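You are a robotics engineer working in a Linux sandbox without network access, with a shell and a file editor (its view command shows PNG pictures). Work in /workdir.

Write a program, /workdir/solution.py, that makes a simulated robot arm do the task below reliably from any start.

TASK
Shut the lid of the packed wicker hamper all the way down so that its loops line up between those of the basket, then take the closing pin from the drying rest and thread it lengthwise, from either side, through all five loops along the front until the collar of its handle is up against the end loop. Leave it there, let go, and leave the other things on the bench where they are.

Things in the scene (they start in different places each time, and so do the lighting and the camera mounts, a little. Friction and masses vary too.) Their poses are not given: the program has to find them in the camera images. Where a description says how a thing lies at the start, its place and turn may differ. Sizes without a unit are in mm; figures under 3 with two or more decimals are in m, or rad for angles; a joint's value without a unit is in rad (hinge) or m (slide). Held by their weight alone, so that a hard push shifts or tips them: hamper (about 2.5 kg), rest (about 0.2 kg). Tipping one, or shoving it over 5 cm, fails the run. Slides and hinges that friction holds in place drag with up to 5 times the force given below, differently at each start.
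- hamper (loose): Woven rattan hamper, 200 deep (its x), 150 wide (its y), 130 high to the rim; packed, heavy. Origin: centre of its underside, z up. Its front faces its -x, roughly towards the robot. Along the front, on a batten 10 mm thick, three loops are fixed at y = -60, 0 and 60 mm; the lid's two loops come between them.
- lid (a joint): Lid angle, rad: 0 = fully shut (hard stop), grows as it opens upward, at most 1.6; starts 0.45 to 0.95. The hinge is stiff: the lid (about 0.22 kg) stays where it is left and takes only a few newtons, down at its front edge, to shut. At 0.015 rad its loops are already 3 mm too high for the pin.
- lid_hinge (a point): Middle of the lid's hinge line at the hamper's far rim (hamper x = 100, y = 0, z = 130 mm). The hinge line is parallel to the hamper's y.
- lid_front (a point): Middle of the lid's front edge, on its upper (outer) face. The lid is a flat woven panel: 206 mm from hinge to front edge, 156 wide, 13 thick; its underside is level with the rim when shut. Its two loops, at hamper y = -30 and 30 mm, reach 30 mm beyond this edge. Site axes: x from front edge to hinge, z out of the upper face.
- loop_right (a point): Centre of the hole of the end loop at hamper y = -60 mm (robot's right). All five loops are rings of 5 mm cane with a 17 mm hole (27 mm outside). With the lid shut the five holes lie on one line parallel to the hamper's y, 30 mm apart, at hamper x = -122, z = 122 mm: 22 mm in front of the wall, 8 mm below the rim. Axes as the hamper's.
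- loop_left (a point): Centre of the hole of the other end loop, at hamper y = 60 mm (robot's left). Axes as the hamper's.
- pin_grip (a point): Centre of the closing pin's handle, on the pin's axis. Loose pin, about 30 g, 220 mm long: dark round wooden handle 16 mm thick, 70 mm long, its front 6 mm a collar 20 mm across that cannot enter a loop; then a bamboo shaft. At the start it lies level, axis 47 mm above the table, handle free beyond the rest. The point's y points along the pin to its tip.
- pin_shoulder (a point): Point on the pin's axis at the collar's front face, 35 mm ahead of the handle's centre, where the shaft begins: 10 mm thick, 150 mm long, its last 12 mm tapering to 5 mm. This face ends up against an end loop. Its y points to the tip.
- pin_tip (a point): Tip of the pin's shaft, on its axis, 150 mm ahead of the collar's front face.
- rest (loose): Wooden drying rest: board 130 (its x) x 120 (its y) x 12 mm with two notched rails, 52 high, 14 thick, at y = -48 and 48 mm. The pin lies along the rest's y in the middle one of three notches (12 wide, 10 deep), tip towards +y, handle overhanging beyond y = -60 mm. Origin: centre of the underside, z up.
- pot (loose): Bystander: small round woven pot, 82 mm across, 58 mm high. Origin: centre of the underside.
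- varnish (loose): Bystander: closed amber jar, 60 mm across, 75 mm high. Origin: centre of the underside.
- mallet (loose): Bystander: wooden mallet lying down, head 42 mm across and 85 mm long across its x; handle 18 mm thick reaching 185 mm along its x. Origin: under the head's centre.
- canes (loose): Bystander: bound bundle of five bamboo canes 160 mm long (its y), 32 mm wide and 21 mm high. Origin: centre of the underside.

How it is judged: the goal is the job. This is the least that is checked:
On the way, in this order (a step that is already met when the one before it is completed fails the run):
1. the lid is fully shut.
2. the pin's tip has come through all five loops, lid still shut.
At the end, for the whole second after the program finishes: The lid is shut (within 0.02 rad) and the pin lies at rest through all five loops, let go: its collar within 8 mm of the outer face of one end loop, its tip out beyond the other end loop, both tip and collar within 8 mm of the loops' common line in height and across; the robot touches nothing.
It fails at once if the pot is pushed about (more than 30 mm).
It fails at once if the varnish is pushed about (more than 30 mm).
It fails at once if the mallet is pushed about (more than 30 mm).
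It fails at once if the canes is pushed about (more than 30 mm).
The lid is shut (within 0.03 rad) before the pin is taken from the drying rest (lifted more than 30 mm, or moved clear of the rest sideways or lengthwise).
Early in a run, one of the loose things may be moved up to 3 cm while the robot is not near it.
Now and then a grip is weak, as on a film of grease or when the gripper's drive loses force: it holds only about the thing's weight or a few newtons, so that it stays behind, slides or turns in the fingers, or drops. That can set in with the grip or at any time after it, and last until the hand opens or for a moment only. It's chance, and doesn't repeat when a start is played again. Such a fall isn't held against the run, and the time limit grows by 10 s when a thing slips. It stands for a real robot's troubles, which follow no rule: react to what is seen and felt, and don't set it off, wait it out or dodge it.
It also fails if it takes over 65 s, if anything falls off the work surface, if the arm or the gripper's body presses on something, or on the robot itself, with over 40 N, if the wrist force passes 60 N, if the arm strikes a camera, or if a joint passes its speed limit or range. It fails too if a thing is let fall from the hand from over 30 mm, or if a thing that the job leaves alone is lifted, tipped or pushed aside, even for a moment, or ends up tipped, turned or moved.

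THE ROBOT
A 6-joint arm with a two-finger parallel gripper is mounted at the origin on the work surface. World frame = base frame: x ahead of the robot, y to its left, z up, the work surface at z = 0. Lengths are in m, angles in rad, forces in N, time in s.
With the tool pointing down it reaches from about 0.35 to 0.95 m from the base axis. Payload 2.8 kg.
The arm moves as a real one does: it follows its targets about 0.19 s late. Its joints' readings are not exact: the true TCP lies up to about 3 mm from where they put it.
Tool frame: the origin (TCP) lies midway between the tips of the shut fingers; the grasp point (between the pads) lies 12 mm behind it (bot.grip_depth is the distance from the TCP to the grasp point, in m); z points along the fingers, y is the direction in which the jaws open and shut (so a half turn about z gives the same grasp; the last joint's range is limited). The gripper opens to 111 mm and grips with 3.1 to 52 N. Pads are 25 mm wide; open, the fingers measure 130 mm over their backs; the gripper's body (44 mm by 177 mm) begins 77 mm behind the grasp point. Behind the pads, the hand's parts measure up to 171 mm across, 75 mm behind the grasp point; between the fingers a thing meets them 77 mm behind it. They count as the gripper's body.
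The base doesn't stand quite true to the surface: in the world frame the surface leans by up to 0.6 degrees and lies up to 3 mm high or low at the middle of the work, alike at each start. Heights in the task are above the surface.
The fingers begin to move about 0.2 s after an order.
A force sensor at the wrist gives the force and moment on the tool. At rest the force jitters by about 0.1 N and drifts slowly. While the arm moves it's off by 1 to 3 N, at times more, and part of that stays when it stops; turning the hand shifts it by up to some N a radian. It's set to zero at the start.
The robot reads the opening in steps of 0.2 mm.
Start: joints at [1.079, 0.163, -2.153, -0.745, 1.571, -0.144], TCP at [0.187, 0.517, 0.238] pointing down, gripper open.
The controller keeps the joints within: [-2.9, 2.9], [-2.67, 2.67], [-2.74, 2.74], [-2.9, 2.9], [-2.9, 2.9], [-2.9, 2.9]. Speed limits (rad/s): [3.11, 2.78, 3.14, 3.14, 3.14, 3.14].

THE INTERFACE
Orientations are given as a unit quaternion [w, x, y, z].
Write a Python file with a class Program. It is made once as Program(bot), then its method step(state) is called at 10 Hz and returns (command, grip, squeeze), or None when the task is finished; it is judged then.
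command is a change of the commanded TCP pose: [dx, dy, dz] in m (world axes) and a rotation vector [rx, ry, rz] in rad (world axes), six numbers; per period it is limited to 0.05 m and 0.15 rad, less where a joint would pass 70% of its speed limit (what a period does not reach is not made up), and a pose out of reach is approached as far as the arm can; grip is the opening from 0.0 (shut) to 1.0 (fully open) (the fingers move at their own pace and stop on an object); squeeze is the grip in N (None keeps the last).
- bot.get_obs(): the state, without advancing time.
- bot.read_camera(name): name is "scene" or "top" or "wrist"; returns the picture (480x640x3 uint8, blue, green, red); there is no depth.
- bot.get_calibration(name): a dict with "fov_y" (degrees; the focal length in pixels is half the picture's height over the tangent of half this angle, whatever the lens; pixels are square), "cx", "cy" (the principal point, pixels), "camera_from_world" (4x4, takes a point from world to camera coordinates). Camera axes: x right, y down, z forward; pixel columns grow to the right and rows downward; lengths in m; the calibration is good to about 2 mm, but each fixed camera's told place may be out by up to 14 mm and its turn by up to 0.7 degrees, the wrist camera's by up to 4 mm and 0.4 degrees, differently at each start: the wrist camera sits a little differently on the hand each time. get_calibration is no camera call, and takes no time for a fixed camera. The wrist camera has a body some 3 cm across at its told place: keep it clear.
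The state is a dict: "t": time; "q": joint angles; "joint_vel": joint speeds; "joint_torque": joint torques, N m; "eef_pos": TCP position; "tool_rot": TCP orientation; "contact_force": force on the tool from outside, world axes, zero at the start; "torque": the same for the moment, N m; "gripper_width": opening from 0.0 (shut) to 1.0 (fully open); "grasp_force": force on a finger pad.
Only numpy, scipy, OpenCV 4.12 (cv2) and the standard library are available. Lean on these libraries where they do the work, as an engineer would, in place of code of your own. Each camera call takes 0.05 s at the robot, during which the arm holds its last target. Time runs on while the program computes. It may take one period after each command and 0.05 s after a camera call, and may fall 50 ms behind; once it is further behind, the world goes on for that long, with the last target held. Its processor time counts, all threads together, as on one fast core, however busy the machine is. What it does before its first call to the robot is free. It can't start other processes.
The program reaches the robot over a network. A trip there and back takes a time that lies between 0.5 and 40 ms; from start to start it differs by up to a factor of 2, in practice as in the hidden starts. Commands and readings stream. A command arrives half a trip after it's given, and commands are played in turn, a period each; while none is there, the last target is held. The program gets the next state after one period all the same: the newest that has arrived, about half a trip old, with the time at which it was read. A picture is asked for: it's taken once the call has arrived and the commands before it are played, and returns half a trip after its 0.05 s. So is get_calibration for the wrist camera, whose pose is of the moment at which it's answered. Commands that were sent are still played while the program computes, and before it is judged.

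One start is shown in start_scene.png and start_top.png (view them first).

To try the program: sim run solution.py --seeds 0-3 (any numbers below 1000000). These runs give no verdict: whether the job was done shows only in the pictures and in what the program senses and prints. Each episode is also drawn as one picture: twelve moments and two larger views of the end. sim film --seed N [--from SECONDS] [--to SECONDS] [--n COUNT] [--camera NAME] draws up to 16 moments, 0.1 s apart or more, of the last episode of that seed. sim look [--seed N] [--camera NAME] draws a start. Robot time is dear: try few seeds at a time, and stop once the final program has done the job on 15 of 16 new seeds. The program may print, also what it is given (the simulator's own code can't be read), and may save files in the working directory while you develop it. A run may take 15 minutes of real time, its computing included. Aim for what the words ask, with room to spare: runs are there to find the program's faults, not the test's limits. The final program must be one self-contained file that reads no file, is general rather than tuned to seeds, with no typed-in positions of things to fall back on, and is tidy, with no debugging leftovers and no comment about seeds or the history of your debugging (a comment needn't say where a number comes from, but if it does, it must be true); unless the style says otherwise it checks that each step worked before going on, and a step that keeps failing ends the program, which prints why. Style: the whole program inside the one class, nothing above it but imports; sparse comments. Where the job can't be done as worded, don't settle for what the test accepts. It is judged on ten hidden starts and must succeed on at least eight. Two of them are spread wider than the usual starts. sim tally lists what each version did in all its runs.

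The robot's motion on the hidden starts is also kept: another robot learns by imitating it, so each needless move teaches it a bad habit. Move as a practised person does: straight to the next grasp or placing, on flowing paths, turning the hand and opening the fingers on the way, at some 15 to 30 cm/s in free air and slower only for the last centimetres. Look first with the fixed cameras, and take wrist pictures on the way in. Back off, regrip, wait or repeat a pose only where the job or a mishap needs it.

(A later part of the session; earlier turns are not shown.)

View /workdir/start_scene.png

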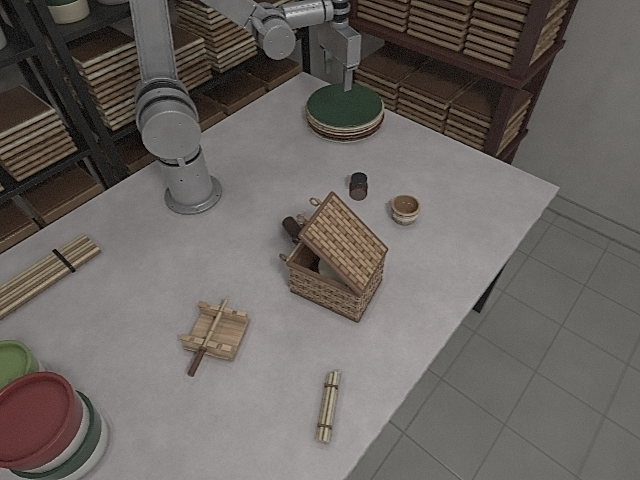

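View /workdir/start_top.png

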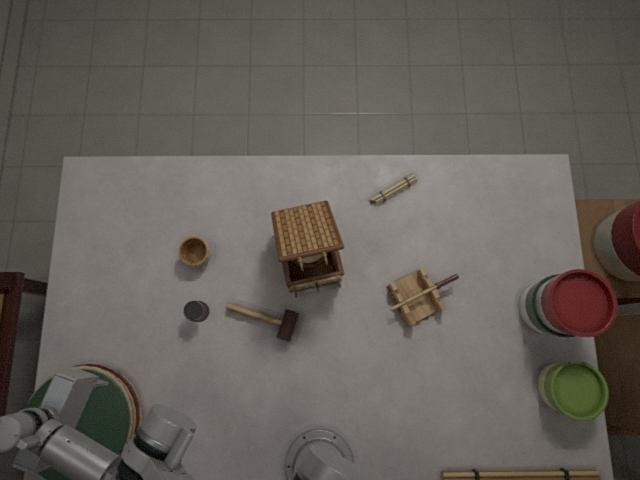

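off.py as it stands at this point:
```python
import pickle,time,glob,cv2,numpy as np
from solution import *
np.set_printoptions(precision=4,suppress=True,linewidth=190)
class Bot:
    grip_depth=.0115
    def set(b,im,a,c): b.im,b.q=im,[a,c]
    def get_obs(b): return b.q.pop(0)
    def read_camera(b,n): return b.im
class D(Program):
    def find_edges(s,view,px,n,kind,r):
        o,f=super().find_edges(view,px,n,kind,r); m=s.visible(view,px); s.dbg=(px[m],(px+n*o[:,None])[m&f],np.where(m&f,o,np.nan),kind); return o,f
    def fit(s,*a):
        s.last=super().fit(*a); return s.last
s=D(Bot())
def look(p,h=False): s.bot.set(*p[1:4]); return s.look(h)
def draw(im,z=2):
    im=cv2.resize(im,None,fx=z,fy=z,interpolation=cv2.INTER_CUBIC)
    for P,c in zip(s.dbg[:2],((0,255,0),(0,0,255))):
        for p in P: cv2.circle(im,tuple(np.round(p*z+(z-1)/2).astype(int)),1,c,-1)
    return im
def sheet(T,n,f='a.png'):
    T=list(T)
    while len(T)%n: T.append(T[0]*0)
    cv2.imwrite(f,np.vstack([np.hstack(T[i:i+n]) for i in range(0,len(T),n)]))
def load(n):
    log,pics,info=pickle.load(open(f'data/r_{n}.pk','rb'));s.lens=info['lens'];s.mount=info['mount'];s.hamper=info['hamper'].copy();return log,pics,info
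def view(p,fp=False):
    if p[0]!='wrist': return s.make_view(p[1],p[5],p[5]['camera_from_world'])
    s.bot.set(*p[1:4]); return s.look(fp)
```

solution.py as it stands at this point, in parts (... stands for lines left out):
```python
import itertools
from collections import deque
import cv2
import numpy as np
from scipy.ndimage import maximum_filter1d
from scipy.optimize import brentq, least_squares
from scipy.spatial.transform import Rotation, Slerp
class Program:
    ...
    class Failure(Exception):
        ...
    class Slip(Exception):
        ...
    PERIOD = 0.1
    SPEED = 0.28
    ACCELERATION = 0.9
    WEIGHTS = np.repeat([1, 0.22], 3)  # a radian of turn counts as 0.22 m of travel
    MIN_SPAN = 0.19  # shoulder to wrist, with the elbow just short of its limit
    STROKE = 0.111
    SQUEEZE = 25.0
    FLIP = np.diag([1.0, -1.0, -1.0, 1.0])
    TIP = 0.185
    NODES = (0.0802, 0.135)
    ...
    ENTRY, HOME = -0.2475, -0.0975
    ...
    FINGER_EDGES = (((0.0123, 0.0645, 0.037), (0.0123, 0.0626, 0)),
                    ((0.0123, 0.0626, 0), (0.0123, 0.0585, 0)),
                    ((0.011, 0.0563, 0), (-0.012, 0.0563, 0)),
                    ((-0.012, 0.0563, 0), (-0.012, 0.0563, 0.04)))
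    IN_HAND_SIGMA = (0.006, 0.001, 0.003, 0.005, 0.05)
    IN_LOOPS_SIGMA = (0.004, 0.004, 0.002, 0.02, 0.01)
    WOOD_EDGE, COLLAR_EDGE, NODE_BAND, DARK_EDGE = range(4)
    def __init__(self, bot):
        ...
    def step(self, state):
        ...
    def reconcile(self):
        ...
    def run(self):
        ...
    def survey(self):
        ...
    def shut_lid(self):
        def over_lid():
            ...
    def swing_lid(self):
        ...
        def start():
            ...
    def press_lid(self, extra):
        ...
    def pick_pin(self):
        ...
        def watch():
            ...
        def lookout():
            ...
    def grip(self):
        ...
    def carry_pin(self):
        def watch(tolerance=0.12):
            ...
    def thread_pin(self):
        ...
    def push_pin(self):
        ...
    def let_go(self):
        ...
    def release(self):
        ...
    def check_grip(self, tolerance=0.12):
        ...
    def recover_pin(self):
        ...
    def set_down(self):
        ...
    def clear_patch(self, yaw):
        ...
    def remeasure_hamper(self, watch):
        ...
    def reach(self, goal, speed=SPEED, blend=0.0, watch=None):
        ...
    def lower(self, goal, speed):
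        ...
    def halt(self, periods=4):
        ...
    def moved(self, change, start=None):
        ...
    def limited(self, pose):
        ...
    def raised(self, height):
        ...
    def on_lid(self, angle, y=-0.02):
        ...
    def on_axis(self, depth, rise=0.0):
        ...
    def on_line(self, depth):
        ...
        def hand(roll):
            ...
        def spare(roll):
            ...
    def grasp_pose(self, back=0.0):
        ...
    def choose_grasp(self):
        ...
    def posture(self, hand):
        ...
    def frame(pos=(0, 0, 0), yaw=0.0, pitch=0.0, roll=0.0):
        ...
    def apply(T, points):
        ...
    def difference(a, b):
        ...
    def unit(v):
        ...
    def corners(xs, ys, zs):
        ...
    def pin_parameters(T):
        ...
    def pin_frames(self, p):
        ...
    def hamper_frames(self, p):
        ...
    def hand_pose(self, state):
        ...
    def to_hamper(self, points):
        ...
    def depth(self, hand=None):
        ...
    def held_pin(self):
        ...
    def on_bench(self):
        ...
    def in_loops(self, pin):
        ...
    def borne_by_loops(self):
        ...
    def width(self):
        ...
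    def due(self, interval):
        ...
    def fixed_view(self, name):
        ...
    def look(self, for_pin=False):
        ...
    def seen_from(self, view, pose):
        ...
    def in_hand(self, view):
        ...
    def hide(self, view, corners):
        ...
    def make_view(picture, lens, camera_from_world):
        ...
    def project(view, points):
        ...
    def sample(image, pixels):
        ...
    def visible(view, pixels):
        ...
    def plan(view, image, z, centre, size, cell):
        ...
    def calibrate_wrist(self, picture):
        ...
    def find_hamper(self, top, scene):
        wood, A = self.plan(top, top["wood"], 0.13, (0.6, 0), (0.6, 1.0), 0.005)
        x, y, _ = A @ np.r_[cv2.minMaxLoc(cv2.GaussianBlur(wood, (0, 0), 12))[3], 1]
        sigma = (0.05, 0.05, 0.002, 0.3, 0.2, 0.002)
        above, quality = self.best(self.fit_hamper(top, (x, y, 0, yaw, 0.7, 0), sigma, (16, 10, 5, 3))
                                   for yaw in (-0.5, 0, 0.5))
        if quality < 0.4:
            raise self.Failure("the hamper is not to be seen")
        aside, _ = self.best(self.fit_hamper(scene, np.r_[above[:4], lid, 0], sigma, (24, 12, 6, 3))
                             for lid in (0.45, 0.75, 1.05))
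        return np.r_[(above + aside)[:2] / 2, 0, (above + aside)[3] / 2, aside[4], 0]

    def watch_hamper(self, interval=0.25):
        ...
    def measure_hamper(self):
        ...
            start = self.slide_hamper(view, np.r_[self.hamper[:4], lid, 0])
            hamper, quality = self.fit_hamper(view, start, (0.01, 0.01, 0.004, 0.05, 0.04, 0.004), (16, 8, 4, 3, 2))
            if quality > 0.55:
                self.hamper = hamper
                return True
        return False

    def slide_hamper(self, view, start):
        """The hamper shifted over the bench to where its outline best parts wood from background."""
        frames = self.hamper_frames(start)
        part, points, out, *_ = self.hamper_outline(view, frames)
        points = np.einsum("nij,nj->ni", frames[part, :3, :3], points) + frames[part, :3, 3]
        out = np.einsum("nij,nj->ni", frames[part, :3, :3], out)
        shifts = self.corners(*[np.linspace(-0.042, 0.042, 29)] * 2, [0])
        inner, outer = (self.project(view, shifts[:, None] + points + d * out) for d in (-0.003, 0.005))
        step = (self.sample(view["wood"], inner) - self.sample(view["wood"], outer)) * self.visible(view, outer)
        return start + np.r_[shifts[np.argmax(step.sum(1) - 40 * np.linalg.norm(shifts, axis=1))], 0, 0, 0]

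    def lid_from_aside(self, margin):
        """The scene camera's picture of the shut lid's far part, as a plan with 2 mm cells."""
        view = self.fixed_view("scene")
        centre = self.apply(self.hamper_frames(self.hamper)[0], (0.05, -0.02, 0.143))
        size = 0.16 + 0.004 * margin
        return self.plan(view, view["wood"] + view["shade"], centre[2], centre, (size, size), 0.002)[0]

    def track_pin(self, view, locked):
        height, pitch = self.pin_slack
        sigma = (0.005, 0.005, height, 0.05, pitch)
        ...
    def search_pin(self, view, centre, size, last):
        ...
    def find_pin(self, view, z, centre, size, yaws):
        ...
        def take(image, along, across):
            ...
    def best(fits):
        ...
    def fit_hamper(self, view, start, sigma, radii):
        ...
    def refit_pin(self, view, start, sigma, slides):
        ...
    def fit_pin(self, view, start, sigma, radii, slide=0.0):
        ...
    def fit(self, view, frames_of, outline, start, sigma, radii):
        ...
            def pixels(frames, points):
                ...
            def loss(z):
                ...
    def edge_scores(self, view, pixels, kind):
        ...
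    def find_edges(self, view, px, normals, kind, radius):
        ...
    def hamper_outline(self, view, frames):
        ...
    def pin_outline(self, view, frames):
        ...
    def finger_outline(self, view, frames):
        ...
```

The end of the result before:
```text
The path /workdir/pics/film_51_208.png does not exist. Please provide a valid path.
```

```bash
cd /workdir && ls data | head -100 | tr '\n' ' '; ls old pics | head -40 | tr '\n' ' '; head -5 looks.txt; cat grab.py; cat > t9.py <<'E'
from off import *
log,pics,info=load('578_214_k');T=[]
top,sc=view(pics[0]),view(pics[1])
for v,p,P in ((top,pics[0],[0.5707,0.207,0.0004,0.0079,0.9126,0]),(sc,pics[1],[0.5851,0.2211,0.0003,0.0181,0.3578,0]),(sc,pics[1],[0.581,0.2227,0.0015,-0.0252,0.9278,0])):
    s.fit_hamper(v,np.array(P),(1e-6,)*6,(3,));im=draw(p[1],4);c=(s.project(v,np.r_[P[:2],.12])*4).astype(int);T.append(im[c[1]-320:c[1]+320,c[0]-320:c[0]+320])
T+=[cv2.resize(pics[k][1],(640,640)) for k in(3,4,5)]
sheet(T,3)
E
python3 t9.py
```

View /workdir/a.png

```text
r_510_237_d.pk r_510_237_e.pk r_515_246_d.pk r_515_246_g3.pk r_515_246_h3.pk r_525_134_e.pk r_564_110_d.pk r_564_110_f1.pk r_566_83_c.pk r_572_176_c.pk r_574_137_d.pk r_574_137_g2.pk r_577_59_d.pk r_578_214_k.pk r_580_129_h7.pk r_580_129_h8.pk r_580_70_e.pk r_583_72_e.pk r_586_91_d.pk r_586_91_g1.pk r_586_91_h1.pk r_589_98_c.pk r_593_24_g4.pk r_593_24_h4.pk r_593_24_h5.pk r_613_116_d.pk r_613_116_f2.pk r_621_115_d.pk r_621_115_f3.pk r_blk.pk s0.pk s1.pk s2.pk s3.pk s4.pk s5.pk s6.pk s7.pk old: r_572_176_b.pk r_580_129_a.pk r_589_98_b.pk r_593_24_b.pk r_607_116_b.pk r_609_99_b.pk v15.py  pics: film_10_3.png film_11_3.png film_14_0.png film_14_1.png film_14_2.png film_17_4.png film_17_5.png film_17_6.png film_19_5.png film_19_6.png film_20_0.png film_28_10.png film_28_11.png film_28_12.png film_28_13.png film_28_14.png film_28_7.png film_28_8.png film_28_9.png film_29_12.png film_30_129.png film_31_123.png film_32_108.png film_33_9.png film_34_10.png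 film_35_13.png film_36_14.png film_37_11.png film_38_8.png film_39_4.png /workdir/pics/look_14.png
/workdir/pics/look_15.png
/workdir/pics/look_16.png
/workdir/pics/look_17.png
/workdir/pics/look_18.png
import numpy as np, pickle, os, time
class Program:
    def __init__(s,bot):
        s.bot=bot
    def step(s,st):
        d={'st':st}
        for n in ('top','scene','wrist'):
            d[n]=(s.bot.read_camera(n),s.bot.get_calibration(n))
        k=len([f for f in os.listdir('data') if f.startswith('start')])
        pickle.dump(d,open(f'data/start_{time.time():.3f}.pk','wb'))
        np.set_printoptions(precision=4,suppress=True)
        if k==0:
            print(st, s.bot.grip_depth)
            for n in ('top','scene','wrist'): print(n,d[n][1], np.linalg.inv(d[n][1]['camera_from_world']))
        return None
```

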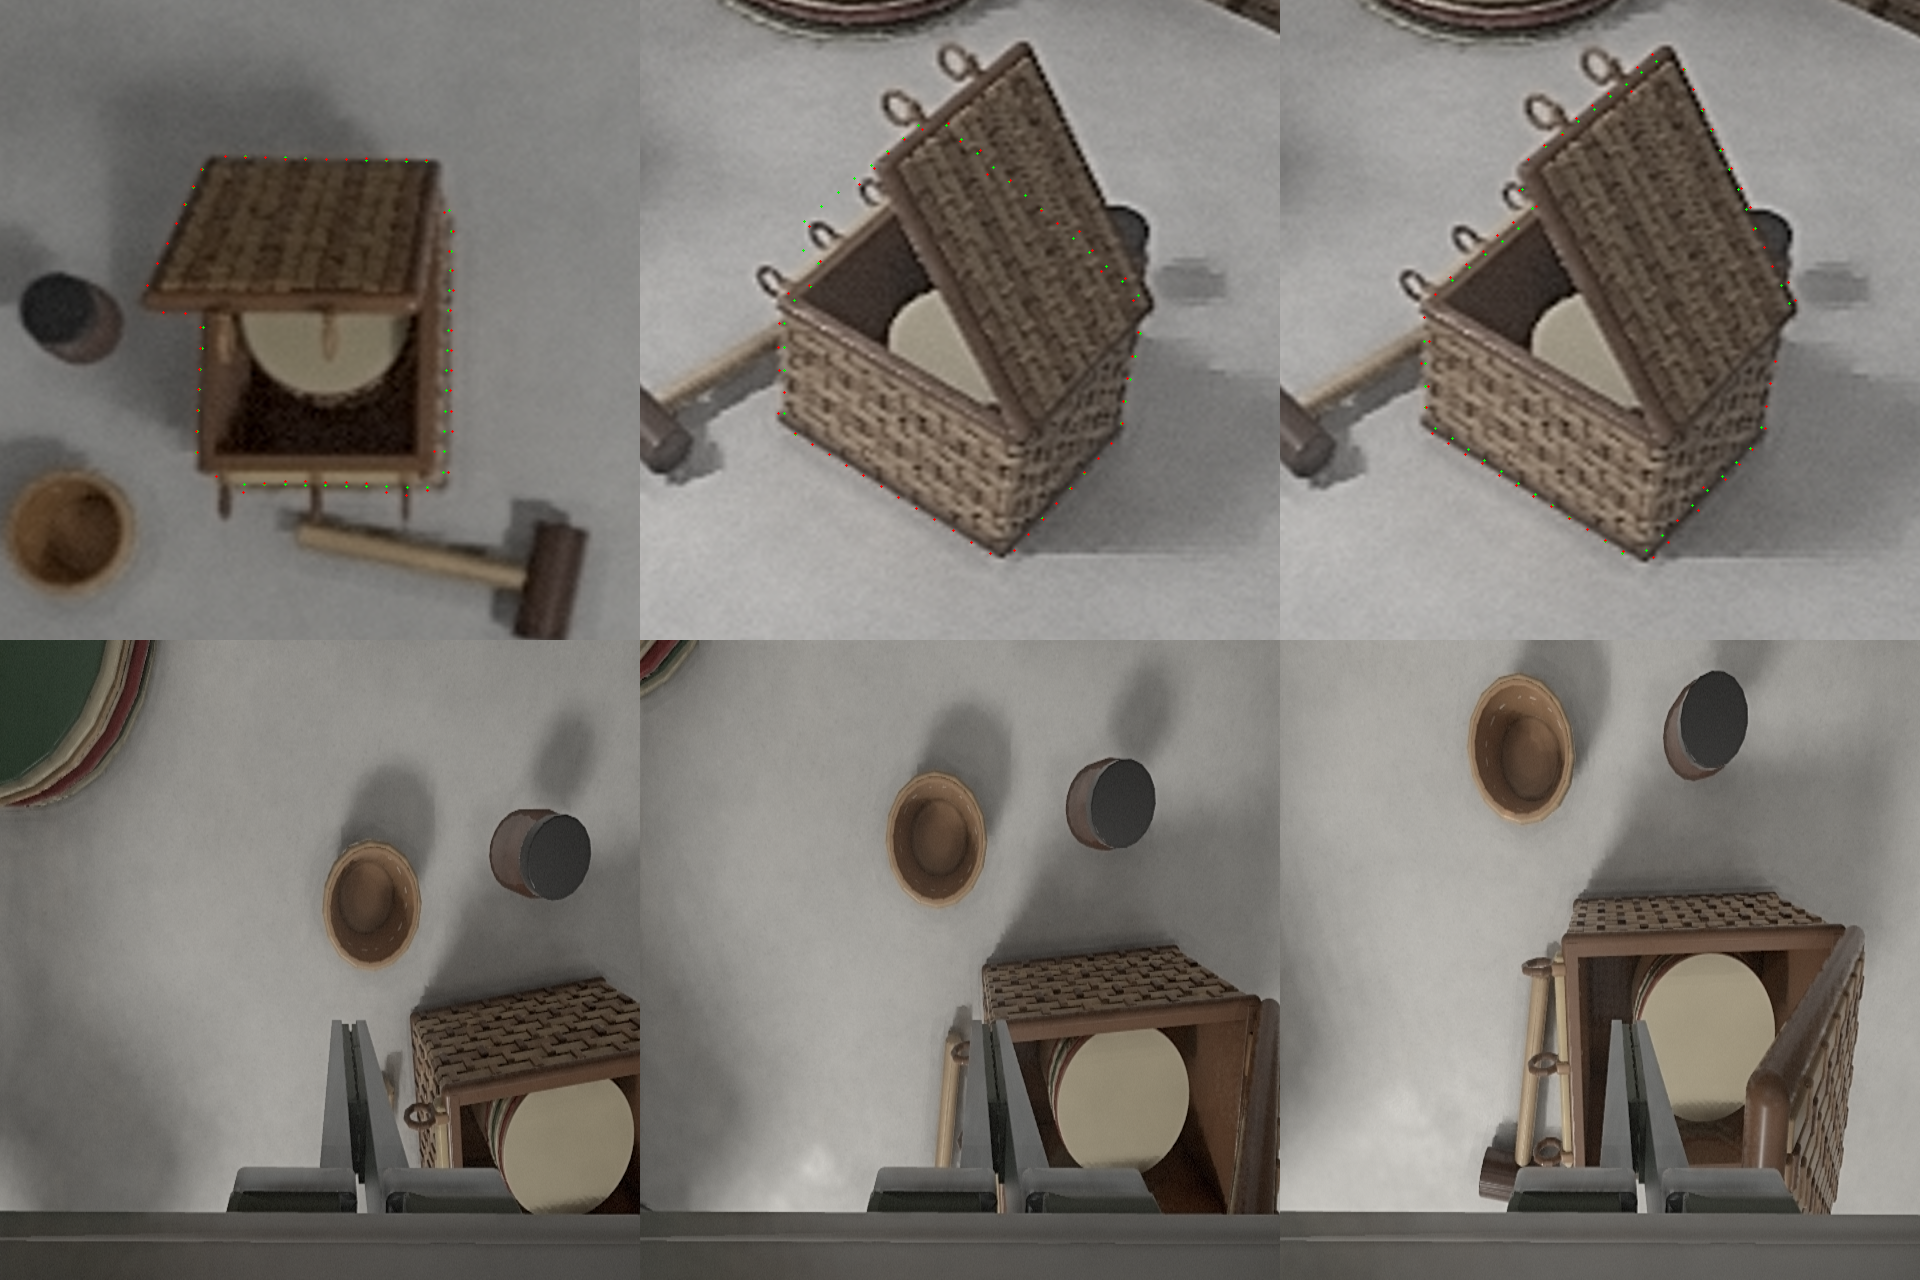

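```bash
cd /workdir && sim run grab.py --seeds 300-323 | tail -1; ls data | grep -c start; cat > t10.py <<'E'
from off import *
def starts():
    seen=set()
    for f in sorted(glob.glob('data/start*.pk')+glob.glob('data/s?.pk')):
        d=pickle.load(open(f,'rb')); yield f,[s.make_view(d[n][0],d[n][1],d[n][1]['camera_from_world']) for n in('top','scene')]
    for f in sorted(glob.glob('data/r_*_*.pk')):
        if f[:13] in seen: continue
        seen.add(f[:13]);log,pics,info=load(f[7:-3]); yield f,[view(p) for p in pics[:2]]
def part(v,h):
    fr=s.hamper_frames(h);pt,P,o,*_=s.hamper_outline(v,fr)
    P=np.einsum("nij,nj->ni",fr[pt,:3,:3],P)+fr[pt,:3,3];o=np.einsum("nij,nj->ni",fr[pt,:3,:3],o)
    a,b=(s.sample(v['wood'],s.project(v,P+d*o)[None]) for d in(-.006,.008)); return (a-b).mean()
if __name__=='__main__':
  for f,(top,sc) in starts():
    wood,A=s.plan(top,top["wood"],0.13,(0.6,0),(0.6,1.0),0.005)
    x,y,_=A@np.r_[cv2.minMaxLoc(cv2.GaussianBlur(wood,(0,0),12))[3],1]
    sig=(0.05,0.05,0.002,0.3,0.2,0.002)
    T=[s.fit_hamper(top,(x,y,0,yaw,.7,0),sig,(16,10,5,3)) for yaw in(-.5,0,.5)]
    a=max(T,key=lambda t:t[1]+part(top,t[0]))[0]
    S=[s.fit_hamper(sc,np.r_[a[:4],l,0],sig,(24,12,6,3)) for l in(.45,.75,1.05)]
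    print(f[-12:],a[:2].round(2),'|',*[f'y{h[3]:.2f} l{h[4]:.2f} q{q:.2f} p{part(top,h):.2f},' for h,q in T],'|',*[f'y{h[3]:.2f} l{h[4]:.2f} q{q:.2f} p{part(sc,h):.2f},' for h,q in S])
E
python3 t10.py
```

```text
24 run
24
data/s0.pk [0.6 0.1] | y-0.31 l0.85 q0.75 p0.88, y-0.24 l0.24 q0.60 p0.65, y0.35 l0.85 q0.38 p0.20, | y-0.30 l0.91 q0.75 p0.81, y-0.30 l0.91 q0.73 p0.80, y-0.30 l0.91 q0.73 p0.80,
data/s1.pk [0.62 0.11] | y-0.25 l0.73 q0.79 p0.89, y-0.25 l0.73 q0.77 p0.90, y0.42 l0.66 q0.28 p0.26, | y-0.25 l0.76 q0.87 p0.92, y-0.25 l0.77 q0.86 p0.91, y-0.25 l0.77 q0.84 p0.91,
data/s2.pk [0.58 0.13] | y-0.29 l0.79 q0.29 p0.35, y0.04 l0.48 q0.89 p0.76, y0.04 l0.90 q0.73 p0.68, | y0.04 l0.46 q0.75 p0.81, y0.04 l0.47 q0.73 p0.81, y0.05 l1.00 q0.59 p0.61,
data/s3.pk [0.6  0.11] | y-0.47 l0.87 q0.31 p0.25, y0.27 l0.57 q0.83 p0.93, y0.27 l0.57 q0.81 p0.94, | y0.28 l0.63 q0.73 p0.74, y0.28 l0.63 q0.75 p0.75, y0.28 l0.63 q0.75 p0.75,
data/s4.pk [0.59 0.02] | y-0.26 l0.76 q0.79 p0.94, y-0.26 l0.76 q0.79 p0.94, y0.57 l0.68 q0.35 p0.24, | y-0.25 l0.81 q0.79 p0.86, y-0.25 l0.81 q0.77 p0.86, y-0.25 l0.81 q0.76 p0.85,
data/s5.pk [0.57 0.09] | y-0.14 l0.48 q0.72 p0.97, y-0.14 l0.48 q0.76 p0.97, y-0.12 l0.89 q0.75 p0.80, | y-0.12 l0.53 q0.85 p0.95, y-0.11 l0.53 q0.85 p0.94, y-0.11 l0.54 q0.85 p0.94,
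data/s6.pk [0.57 0.17] | y-0.08 l0.94 q0.63 p0.91, y-0.07 l1.20 q0.57 p0.66, y0.27 l0.75 q0.40 p0.28, | y-0.07 l0.95 q0.73 p0.80, y-0.07 l0.95 q0.73 p0.80, y-0.07 l0.95 q0.75 p0.81,
data/s7.pk [0.58 0.05] | y-0.16 l0.58 q0.76 p0.88, y-0.16 l0.58 q0.79 p0.88, y0.66 l0.81 q0.30 p0.19, | y-0.17 l0.65 q0.70 p0.92, y-0.17 l0.66 q0.72 p0.91, y-0.17 l0.66 q0.72 p0.91,
19537.284.pk [0.58 0.15] | y-0.23 l0.84 q0.35 p0.33, y0.04 l0.56 q0.84 p0.96, y0.04 l1.05 q0.76 p0.75, | y0.03 l0.55 q0.82 p0.91, y0.03 l0.55 q0.84 p0.91, y0.03 l0.56 q0.84 p0.91,
19537.390.pk [ 0.61 -0.03] | y-0.15 l0.84 q0.81 p0.85, y-0.14 l0.84 q0.88 p0.84, y0.40 l0.94 q0.33 p0.26, | y-0.14 l0.89 q0.78 p0.87, y-0.14 l0.90 q0.77 p0.86, y-0.14 l0.90 q0.77 p0.86,
19537.397.pk [0.59 0.07] | y-0.15 l0.81 q0.87 p0.89, y-0.15 l0.81 q0.84 p0.90, y0.37 l0.69 q0.28 p0.29, | y-0.15 l0.85 q0.90 p0.86, y-0.15 l0.85 q0.92 p0.86, y-0.15 l0.86 q0.92 p0.86,
19537.493.pk [0.56 0.02] | y-0.52 l0.69 q0.46 p0.23, y0.26 l0.89 q0.98 p0.84, y0.26 l0.89 q0.98 p0.84, | y0.25 l0.24 q0.75 p0.53, y0.24 l0.89 q0.95 p0.83, y0.24 l0.89 q0.95 p0.84,
19540.419.pk [0.55 0.12] | y-0.46 l0.75 q0.30 p0.22, y0.22 l0.93 q0.96 p0.91, y0.22 l0.93 q0.98 p0.91, | y0.22 l0.93 q0.89 p0.82, y0.22 l0.93 q0.89 p0.82, y0.22 l0.93 q0.89 p0.82,
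19540.581.pk [0.59 0.15] | y0.01 l0.67 q0.60 p0.86, y0.02 l0.47 q0.90 p0.92, y0.02 l1.14 q0.74 p0.72, | y0.03 l0.55 q0.62 p0.90, y0.03 l0.55 q0.66 p0.89, y0.03 l0.57 q0.66 p0.89,
19540.678.pk [0.59 0.09] | y-0.33 l0.83 q0.44 p0.29, y0.08 l0.59 q0.83 p0.90, y0.08 l0.59 q0.81 p0.90, | y0.06 l0.53 q0.79 p0.68, y0.06 l0.53 q0.79 p0.69, y0.08 l1.06 q0.65 p0.51,
19540.820.pk [0.56 0.11] | y-0.44 l0.76 q0.34 p0.23, y0.24 l0.53 q0.96 p0.95, y0.24 l0.53 q0.96 p0.95, | y0.24 l0.58 q0.93 p0.84, y0.24 l0.59 q0.93 p0.84, y0.24 l1.26 q0.64 p0.49,
19543.634.pk [0.62 0.11] | y-0.13 l0.96 q0.40 p0.43, y0.07 l0.57 q0.83 p0.95, y0.08 l0.77 q0.75 p0.91, | y0.07 l0.59 q0.74 p0.77, y0.07 l0.60 q0.70 p0.76, y0.07 l0.60 q0.74 p0.76,
19543.809.pk [0.54 0.22] | y-0.33 l0.70 q0.32 p0.22, y-0.00 l0.58 q0.92 p0.87, y0.00 l0.58 q0.90 p0.87, | y0.01 l0.58 q0.81 p0.91, y0.01 l0.58 q0.83 p0.91, y0.01 l0.58 q0.83 p0.91,
19544.274.pk [0.62 0.07] | y-0.12 l0.88 q0.43 p0.32, y0.10 l0.59 q0.73 p0.90, y0.11 l0.59 q0.72 p0.90, | y0.12 l0.61 q0.73 p0.80, y0.12 l0.61 q0.74 p0.80, y0.11 l0.74 q0.74 p0.61,
19544.276.pk [0.58 0.03] | y-0.34 l0.95 q0.28 p0.24, y0.12 l0.56 q0.96 p0.78, y0.12 l0.55 q0.96 p0.78, | y0.12 l0.56 q0.70 p0.84, y0.12 l0.56 q0.72 p0.84, y0.12 l0.57 q0.72 p0.84,
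19546.946.pk [0.53 0.12] | y-0.30 l0.72 q0.72 p0.83, y-0.29 l0.95 q0.68 p0.68, y0.56 l1.24 q0.49 p0.19, | y-0.29 l0.78 q0.78 p0.84, y-0.29 l0.78 q0.77 p0.84, y-0.29 l0.79 q0.77 p0.84,
19547.113.pk [0.61 0.1 ] | y-0.07 l0.73 q0.88 p0.93, y-0.07 l0.73 q0.85 p0.93, y-0.07 l0.71 q0.81 p0.93, | y-0.07 l0.78 q0.76 p0.88, y-0.07 l0.79 q0.76 p0.88, y-0.07 l0.79 q0.77 p0.88,
19547.691.pk [0.54 0.06] | y-0.44 l0.84 q0.35 p0.24, y0.13 l0.94 q0.84 p0.84, y0.14 l0.94 q0.84 p0.84, | y0.13 l0.27 q0.74 p0.65, y0.13 l0.95 q0.89 p0.74, y0.13 l0.95 q0.87 p0.72,
19547.938.pk [0.55 0.01] | y0.04 l0.51 q0.96 p0.89, y0.04 l0.51 q0.98 p0.89, y0.04 l0.51 q0.91 p0.89, | y0.05 l0.54 q0.81 p0.88, y0.05 l0.55 q0.81 p0.88, y0.05 l0.55 q0.81 p0.88,
19550.221.pk [0.56 0.11] | y-0.11 l0.64 q0.41 p0.55, y0.00 l0.50 q0.79 p0.91, y0.01 l0.68 q0.77 p0.89, | y0.01 l0.47 q0.82 p0.88, y0.01 l0.53 q0.85 p0.90, y0.01 l1.33 q0.66 p0.59,
19550.577.pk [0.61 0.17] | y-0.56 l0.83 q0.36 p0.23, y0.18 l0.51 q0.75 p0.93, y0.17 l0.87 q0.66 p0.78, | y0.19 l0.54 q0.63 p0.73, y0.19 l0.55 q0.67 p0.73, y0.19 l0.55 q0.70 p0.73,
19551.098.pk [0.54 0.23] | y-0.15 l0.65 q0.84 p0.71, y-0.14 l0.65 q0.84 p0.71, y0.41 l0.43 q0.44 p0.30, | y-0.13 l0.68 q0.81 p0.76, y-0.13 l0.68 q0.80 p0.76, y-0.13 l0.68 q0.81 p0.76,
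19551.117.pk [0.56 0.1 ] | y-0.24 l0.69 q0.83 p0.96, y-0.23 l0.69 q0.83 p0.96, y0.26 l1.34 q0.34 p0.18, | y-0.24 l0.73 q0.83 p0.81, y-0.24 l0.73 q0.84 p0.80, y-0.24 l0.74 q0.83 p0.80,
19553.650.pk [0.59 0.05] | y-0.41 l0.94 q0.32 p0.26, y0.09 l0.64 q0.93 p0.86, y0.09 l0.63 q0.93 p0.85, | y0.09 l0.70 q0.87 p0.76, y0.09 l0.70 q0.89 p0.76, y0.09 l0.70 q0.87 p0.76,
19554.072.pk [0.53 0.13] | y-0.32 l0.86 q0.35 p0.21, y0.12 l0.73 q1.00 p0.86, y0.13 l1.02 q0.80 p0.71, | y0.12 l0.71 q0.71 p0.74, y0.12 l0.72 q0.70 p0.75, y0.12 l0.76 q0.63 p0.77,
19554.242.pk [0.61 0.12] | y-0.15 l0.73 q0.61 p0.93, y-0.15 l0.73 q0.61 p0.93, y0.12 l1.30 q0.29 p0.34, | y-0.14 l0.76 q0.86 p0.81, y-0.14 l0.77 q0.85 p0.82, y-0.14 l0.77 q0.84 p0.82,
19554.574.pk [0.55 0.21] | y-0.23 l0.72 q0.34 p0.28, y0.15 l0.61 q0.90 p0.83, y0.16 l0.61 q0.88 p0.83, | y0.15 l0.56 q0.70 p0.82, y0.15 l0.56 q0.70 p0.82, y0.16 l0.56 q0.70 p0.82,
510_237_d.pk [0.5  0.25] | y-0.19 l0.72 q0.79 p0.65, y-0.16 l0.71 q0.65 p0.62, y0.12 l1.33 q0.39 p0.23, | y-0.20 l0.63 q0.74 p0.89, y-0.20 l0.63 q0.71 p0.89, y-0.20 l0.63 q0.71 p0.89,
515_246_d.pk [0.51 0.25] | y-0.37 l0.78 q0.40 p0.19, y0.13 l0.86 q0.65 p0.73, y0.16 l0.59 q0.74 p0.48, | y0.18 l0.88 q0.78 p0.81, y0.18 l0.89 q0.78 p0.81, y0.18 l0.89 q0.78 p0.81,
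525_134_e.pk [0.52 0.14] | y-0.42 l0.87 q0.30 p0.24, y0.24 l0.83 q0.69 p0.83, y0.24 l0.83 q0.67 p0.83, | y0.23 l0.85 q0.75 p0.78, y0.22 l0.85 q0.80 p0.78, y0.23 l0.86 q0.77 p0.79,
564_110_d.pk [0.58 0.11] | y-0.23 l0.75 q0.32 p0.26, y0.16 l0.80 q0.80 p0.89, y0.16 l0.80 q0.82 p0.89, | y0.18 l0.83 q0.74 p0.84, y0.18 l0.83 q0.74 p0.84, y0.18 l0.83 q0.74 p0.84,
_566_83_c.pk [0.57 0.09] | y-0.14 l0.48 q0.72 p0.97, y-0.14 l0.48 q0.76 p0.97, y-0.12 l0.89 q0.75 p0.80, | y-0.12 l0.53 q0.85 p0.95, y-0.11 l0.53 q0.85 p0.94, y-0.11 l0.54 q0.85 p0.94,
572_176_c.pk [0.57 0.17] | y-0.08 l0.94 q0.63 p0.91, y-0.07 l1.20 q0.57 p0.66, y0.27 l0.75 q0.40 p0.28, | y-0.07 l0.95 q0.73 p0.80, y-0.07 l0.95 q0.73 p0.80, y-0.07 l0.95 q0.75 p0.81,
574_137_d.pk [0.57 0.14] | y-0.27 l0.65 q0.65 p0.84, y-0.27 l0.66 q0.65 p0.84, y0.38 l1.47 q0.36 p0.12, | y-0.28 l0.57 q0.93 p0.89, y-0.28 l0.57 q0.93 p0.89, y-0.28 l0.57 q0.93 p0.89,
_577_59_d.pk [0.58 0.05] | y-0.16 l0.58 q0.76 p0.88, y-0.16 l0.58 q0.79 p0.88, y0.66 l0.81 q0.30 p0.19, | y-0.17 l0.65 q0.70 p0.92, y-0.17 l0.66 q0.72 p0.91, y-0.17 l0.66 q0.72 p0.91,
578_214_k.pk [0.57 0.21] | y0.01 l0.91 q0.73 p0.95, y0.03 l0.66 q0.62 p0.71, y0.24 l0.44 q0.43 p0.45, | y0.02 l0.36 q0.65 p0.54, y-0.03 l0.93 q0.63 p0.84, y-0.03 l0.93 q0.64 p0.84,
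80_129_h7.pk [0.58 0.13] | y-0.29 l0.79 q0.29 p0.35, y0.04 l0.48 q0.89 p0.76, y0.04 l0.90 q0.73 p0.68, | y0.04 l0.46 q0.75 p0.81, y0.04 l0.47 q0.75 p0.81, y0.05 l1.00 q0.59 p0.61,
_580_70_e.pk [0.59 0.07] | y-0.20 l0.98 q0.75 p0.70, y-0.18 l0.52 q0.97 p0.83, y0.37 l0.77 q0.29 p0.25, | y-0.20 l0.60 q0.70 p0.88, y-0.20 l0.62 q0.69 p0.87, y-0.20 l0.63 q0.65 p0.86,
_583_72_e.pk [0.59 0.07] | y-0.09 l0.63 q0.88 p0.88, y-0.09 l0.57 q0.98 p0.89, y0.07 l0.82 q0.50 p0.53, | y-0.09 l0.63 q0.81 p0.86, y-0.09 l0.64 q0.81 p0.86, y-0.09 l0.64 q0.79 p0.86,
_586_91_d.pk [0.59 0.09] | y-0.37 l0.78 q0.35 p0.25, y0.22 l0.76 q1.00 p0.81, y0.22 l0.76 q1.00 p0.81, | y0.22 l0.73 q0.65 p0.79, y0.22 l0.73 q0.65 p0.79, y0.22 l0.74 q0.62 p0.80,
_589_98_c.pk [0.6 0.1] | y-0.31 l0.85 q0.75 p0.88, y-0.24 l0.24 q0.60 p0.65, y0.35 l0.85 q0.38 p0.20, | y-0.30 l0.91 q0.75 p0.81, y-0.30 l0.91 q0.73 p0.80, y-0.30 l0.91 q0.73 p0.80,
593_24_g4.pk [0.59 0.02] | y-0.26 l0.76 q0.79 p0.94, y-0.26 l0.76 q0.79 p0.94, y0.57 l0.68 q0.35 p0.24, | y-0.25 l0.81 q0.79 p0.86, y-0.25 l0.81 q0.76 p0.86, y-0.25 l0.81 q0.76 p0.86,
613_116_d.pk [0.61 0.11] | y-0.22 l0.69 q0.87 p0.89, y-0.22 l0.69 q0.85 p0.89, y0.38 l0.72 q0.33 p0.26, | y-0.16 l0.67 q0.73 p0.79, y-0.17 l0.68 q0.69 p0.80, y-0.17 l0.69 q0.74 p0.81,
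621_115_d.pk [0.63 0.12] | y-0.15 l0.61 q0.78 p0.92, y-0.15 l0.46 q0.78 p0.93, y-0.14 l0.47 q0.76 p0.92, | y-0.14 l0.53 q0.67 p0.89, y-0.14 l0.53 q0.71 p0.89, y-0.15 l1.32 q0.52 p0.52,
```

```bash
cd /workdir && cp solution.py old/v16.py && python3 - <<'E'
exec(open('ed.py').read())
between('''        above, quality = self.best(self.fit_hamper(top''','''        return np.r_[(above''','''
        def likeliest(view, starts, radii):
            """The weave offers edges to a wrong fit too, so the outline must also have background outside it."""
            return max((self.fit_hamper(view, p, sigma, radii) for p in starts),
                       key=lambda fit: 0.5 * fit[1] + self.parting(view, fit[0], np.zeros((1, 3)), 0.006).mean())

        above, quality = likeliest(top, [(x, y, 0, yaw, 0.7, 0) for yaw in (-0.5, 0, 0.5)], (16, 10, 5, 3))
        if quality < 0.4:
            raise self.Failure("the hamper is not to be seen")
        aside, _ = likeliest(scene, [np.r_[above[:4], lid, 0] for lid in (0.45, 0.75, 1.05)], (24, 12, 6, 3))
''')
between('    def slide_hamper','    def lid_from_aside','''    def slide_hamper(self, view, start):
        """The hamper shifted over the bench to where its outline best parts wood from background."""
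        shifts = self.corners(*[np.linspace(-0.042, 0.042, 29)] * 2, [0])
        scores = self.parting(view, start, shifts, 0.003).sum(1) - 40 * np.linalg.norm(shifts, axis=1)
        return start + np.r_[shifts[scores.argmax()], 0, 0, 0]

    def parting(self, view, hamper, shifts, margin):
        """How much woodier the picture is just inside the hamper's outline than outside, per shift and sample."""
        frames = self.hamper_frames(hamper)
        part, points, out, *_ = self.hamper_outline(view, frames)
        points = np.einsum("nij,nj->ni", frames[part, :3, :3], points) + frames[part, :3, 3]
        out = np.einsum("nij,nj->ni", frames[part, :3, :3], out)
        inner, outer = (self.project(view, shifts[:, None] + points + d * out) for d in (-margin, margin + 0.002))
        return (self.sample(view["wood"], inner) - self.sample(view["wood"], outer)) * self.visible(view, outer)

''')
save()
E
cat > t11.py <<'E'
from t10 import *
T=[]
for f,(top,sc) in starts():
    s.hamper=s.find_hamper(top,sc)
    pin,score=s.find_pin(top,0.047,(0.6,0),(0.7,1.2),np.radians(np.arange(0,360,5)))
    s.choose_grasp.__func__; s.pin=pin
    try: s.choose_grasp(); g=s.grasp
    except Exception as e: g=e
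    print(f[-12:],s.hamper[[0,1,3,4]].round(2),pin[[0,1,3]].round(2),round(score,2),g)
    if 'start' in f:
        im=np.uint8(top['bgr']).copy();P=s.project(top,s.apply(s.pin_frames(pin)[0],[(0,0,0),(.185,0,0)])).astype(int)
        for p in P: cv2.circle(im,tuple(p),3,(0,255,0),1)
        T.append(im[130:400,130:530])
sheet(T,5)
E
python3 t11.py
```

View /workdir/a.png

```text
data/s0.pk [ 0.59  0.1  -0.3   0.91] [ 0.59 -0.24  2.09] 1.3 (np.float64(0.0), 0.004)
data/s1.pk [ 0.61  0.12 -0.25  0.76] [ 0.5  -0.36  1.4 ] 1.47 (np.float64(0.0), 0.004)
data/s2.pk [0.58 0.13 0.04 0.46] [ 0.57 -0.41  1.92] 1.44 (np.float64(0.0), 0.004)
data/s3.pk [0.61 0.1  0.27 0.63] [ 0.49 -0.41  1.57] 1.5 (np.float64(0.0), 0.004)
data/s4.pk [ 0.59  0.02 -0.25  0.81] [ 0.51 -0.38  1.92] 1.52 (np.float64(0.0), 0.004)
data/s5.pk [ 0.57  0.08 -0.13  0.53] [ 0.51 -0.38  0.87] 1.4 (np.float64(0.0), 0.004)
data/s6.pk [ 0.57  0.18 -0.07  0.95] [ 0.48 -0.25  1.75] 1.41 (np.float64(0.0), 0.004)
data/s7.pk [ 0.58  0.06 -0.17  0.66] [ 0.5  -0.43  2.01] 1.42 (np.float64(0.05), 0.004)
19537.284.pk [0.58 0.15 0.03 0.56] [ 0.45 -0.44  1.66] 1.34 (np.float64(0.0), 0.004)
19537.390.pk [ 0.6  -0.03 -0.14  0.89] [ 0.59 -0.34  1.75] 1.36 (np.float64(0.0), 0.004)
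19537.397.pk [ 0.6   0.07 -0.15  0.86] [ 0.39 -0.45  1.31] 1.48 (np.float64(0.0), 0.004)
19537.493.pk [0.56 0.03 0.25 0.89] [ 0.47 -0.46  1.31] 1.39 (np.float64(0.0), 0.004)
19540.419.pk [0.55 0.1  0.22 0.93] [ 0.59 -0.27  1.13] 1.37 (np.float64(0.0), 0.004)
19540.581.pk [0.58 0.15 0.03 0.55] [ 0.58 -0.22  1.57] 1.5 (np.float64(0.0), 0.004)
19540.678.pk [0.59 0.08 0.07 0.53] [ 0.47 -0.3   1.31] 1.28 (np.float64(0.0), 0.004)
19540.820.pk [0.55 0.1  0.24 0.58] [ 0.41 -0.31  1.4 ] 1.34 (np.float64(0.0), 0.004)
19543.634.pk [0.62 0.12 0.07 0.59] [ 0.67 -0.27  1.92] 1.42 (np.float64(0.0), 0.004)
19543.809.pk [0.54 0.22 0.   0.58] [ 0.48 -0.41  1.4 ] 1.41 (np.float64(0.0), 0.004)
19544.274.pk [0.61 0.06 0.11 0.61] [ 0.45 -0.46  1.22] 1.42 (np.float64(0.0), 0.004)
19544.276.pk [0.58 0.04 0.12 0.56] [ 0.46 -0.27  1.57] 1.35 (np.float64(0.0), 0.004)
19546.946.pk [ 0.53  0.13 -0.29  0.78] [ 0.55 -0.32  1.83] 1.49 (np.float64(0.0), 0.004)
19547.113.pk [ 0.61  0.09 -0.07  0.79] [ 0.53 -0.43  1.4 ] 1.44 (np.float64(0.0), 0.004)
19547.691.pk [0.55 0.06 0.13 0.95] [ 0.59 -0.3   1.75] 1.39 (np.float64(0.0), 0.004)
19547.938.pk [0.55 0.01 0.04 0.55] [ 0.51 -0.28  2.09] 1.42 (np.float64(0.0), 0.004)
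19550.221.pk [0.56 0.1  0.01 0.53] [ 0.59 -0.4   1.31] 1.47 (np.float64(0.0), 0.004)
19550.577.pk [0.61 0.16 0.19 0.55] [ 0.53 -0.39  2.09] 1.26 (np.float64(0.1), 0.004)
19551.098.pk [ 0.54  0.23 -0.14  0.68] [ 0.41 -0.43  1.83] 1.43 (np.float64(0.0), 0.004)
19551.117.pk [ 0.57  0.09 -0.24  0.73] [ 0.5  -0.23  1.57] 1.31 (np.float64(0.0), 0.004)
19553.650.pk [0.59 0.05 0.09 0.7 ] [ 0.35 -0.43  0.96] 1.45 (np.float64(0.0), 0.004)
19554.072.pk [0.53 0.13 0.12 0.71] [ 0.41 -0.36  1.13] 1.49 (np.float64(0.0), 0.004)
19554.242.pk [ 0.6   0.12 -0.14  0.77] [ 0.51 -0.36  2.01] 1.39 (np.float64(0.0), 0.004)
19554.574.pk [0.55 0.22 0.15 0.56] [ 0.51 -0.42  1.05] 1.5 (np.float64(0.0), 0.004)
510_237_d.pk [ 0.51  0.24 -0.19  0.63] [ 0.48 -0.4   2.01] 1.37 (np.float64(0.0), 0.004)
515_246_d.pk [0.51 0.25 0.15 0.89] [ 0.49 -0.31  1.57] 1.34 (np.float64(0.0), 0.004)
525_134_e.pk [0.52 0.13 0.23 0.85] [ 0.69 -0.2   2.53] 1.49 (np.float64(0.35000000000000003), 0.004)
564_110_d.pk [0.56 0.11 0.17 0.83] [ 0.42 -0.41  1.31] 1.27 (np.float64(0.0), 0.004)
_566_83_c.pk [ 0.57  0.08 -0.13  0.53] [ 0.51 -0.38  0.87] 1.4 (np.float64(0.0), 0.004)
572_176_c.pk [ 0.57  0.18 -0.07  0.95] [ 0.48 -0.25  1.75] 1.41 (np.float64(0.0), 0.004)
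574_137_d.pk [ 0.57  0.14 -0.28  0.57] [ 0.47 -0.33  1.75] 1.36 (np.float64(0.0), 0.004)
_577_59_d.pk [ 0.58  0.06 -0.17  0.66] [ 0.5  -0.43  2.01] 1.42 (np.float64(0.05), 0.004)
578_214_k.pk [ 0.58  0.21 -0.01  0.93] [ 0.52 -0.39  1.05] 1.51 (np.float64(0.0), 0.004)
80_129_h7.pk [0.58 0.13 0.04 0.46] [ 0.57 -0.41  1.92] 1.44 (np.float64(0.0), 0.004)
_580_70_e.pk [ 0.58  0.07 -0.19  0.6 ] [ 0.55 -0.22  2.27] 1.41 (np.float64(0.0), 0.004)
_583_72_e.pk [ 0.58  0.07 -0.09  0.64] [ 0.59 -0.25  1.66] 1.46 (np.float64(0.0), 0.004)
_586_91_d.pk [0.59 0.09 0.22 0.73] [ 0.46 -0.26  1.4 ] 1.44 (np.float64(0.0), 0.004)
_589_98_c.pk [ 0.59  0.1  -0.3   0.91] [ 0.59 -0.24  2.09] 1.3 (np.float64(0.0), 0.004)
593_24_g4.pk [ 0.59  0.02 -0.25  0.81] [ 0.51 -0.38  1.92] 1.52 (np.float64(0.0), 0.004)
613_116_d.pk [ 0.61  0.12 -0.2   0.69] [ 0.35 -0.41  1.05] 1.44 (np.float64(0.0), 0.004)
621_115_d.pk [ 0.62  0.12 -0.14  0.53] [ 0.63 -0.34  1.66] 1.41 (np.float64(0.0), 0.004)
```

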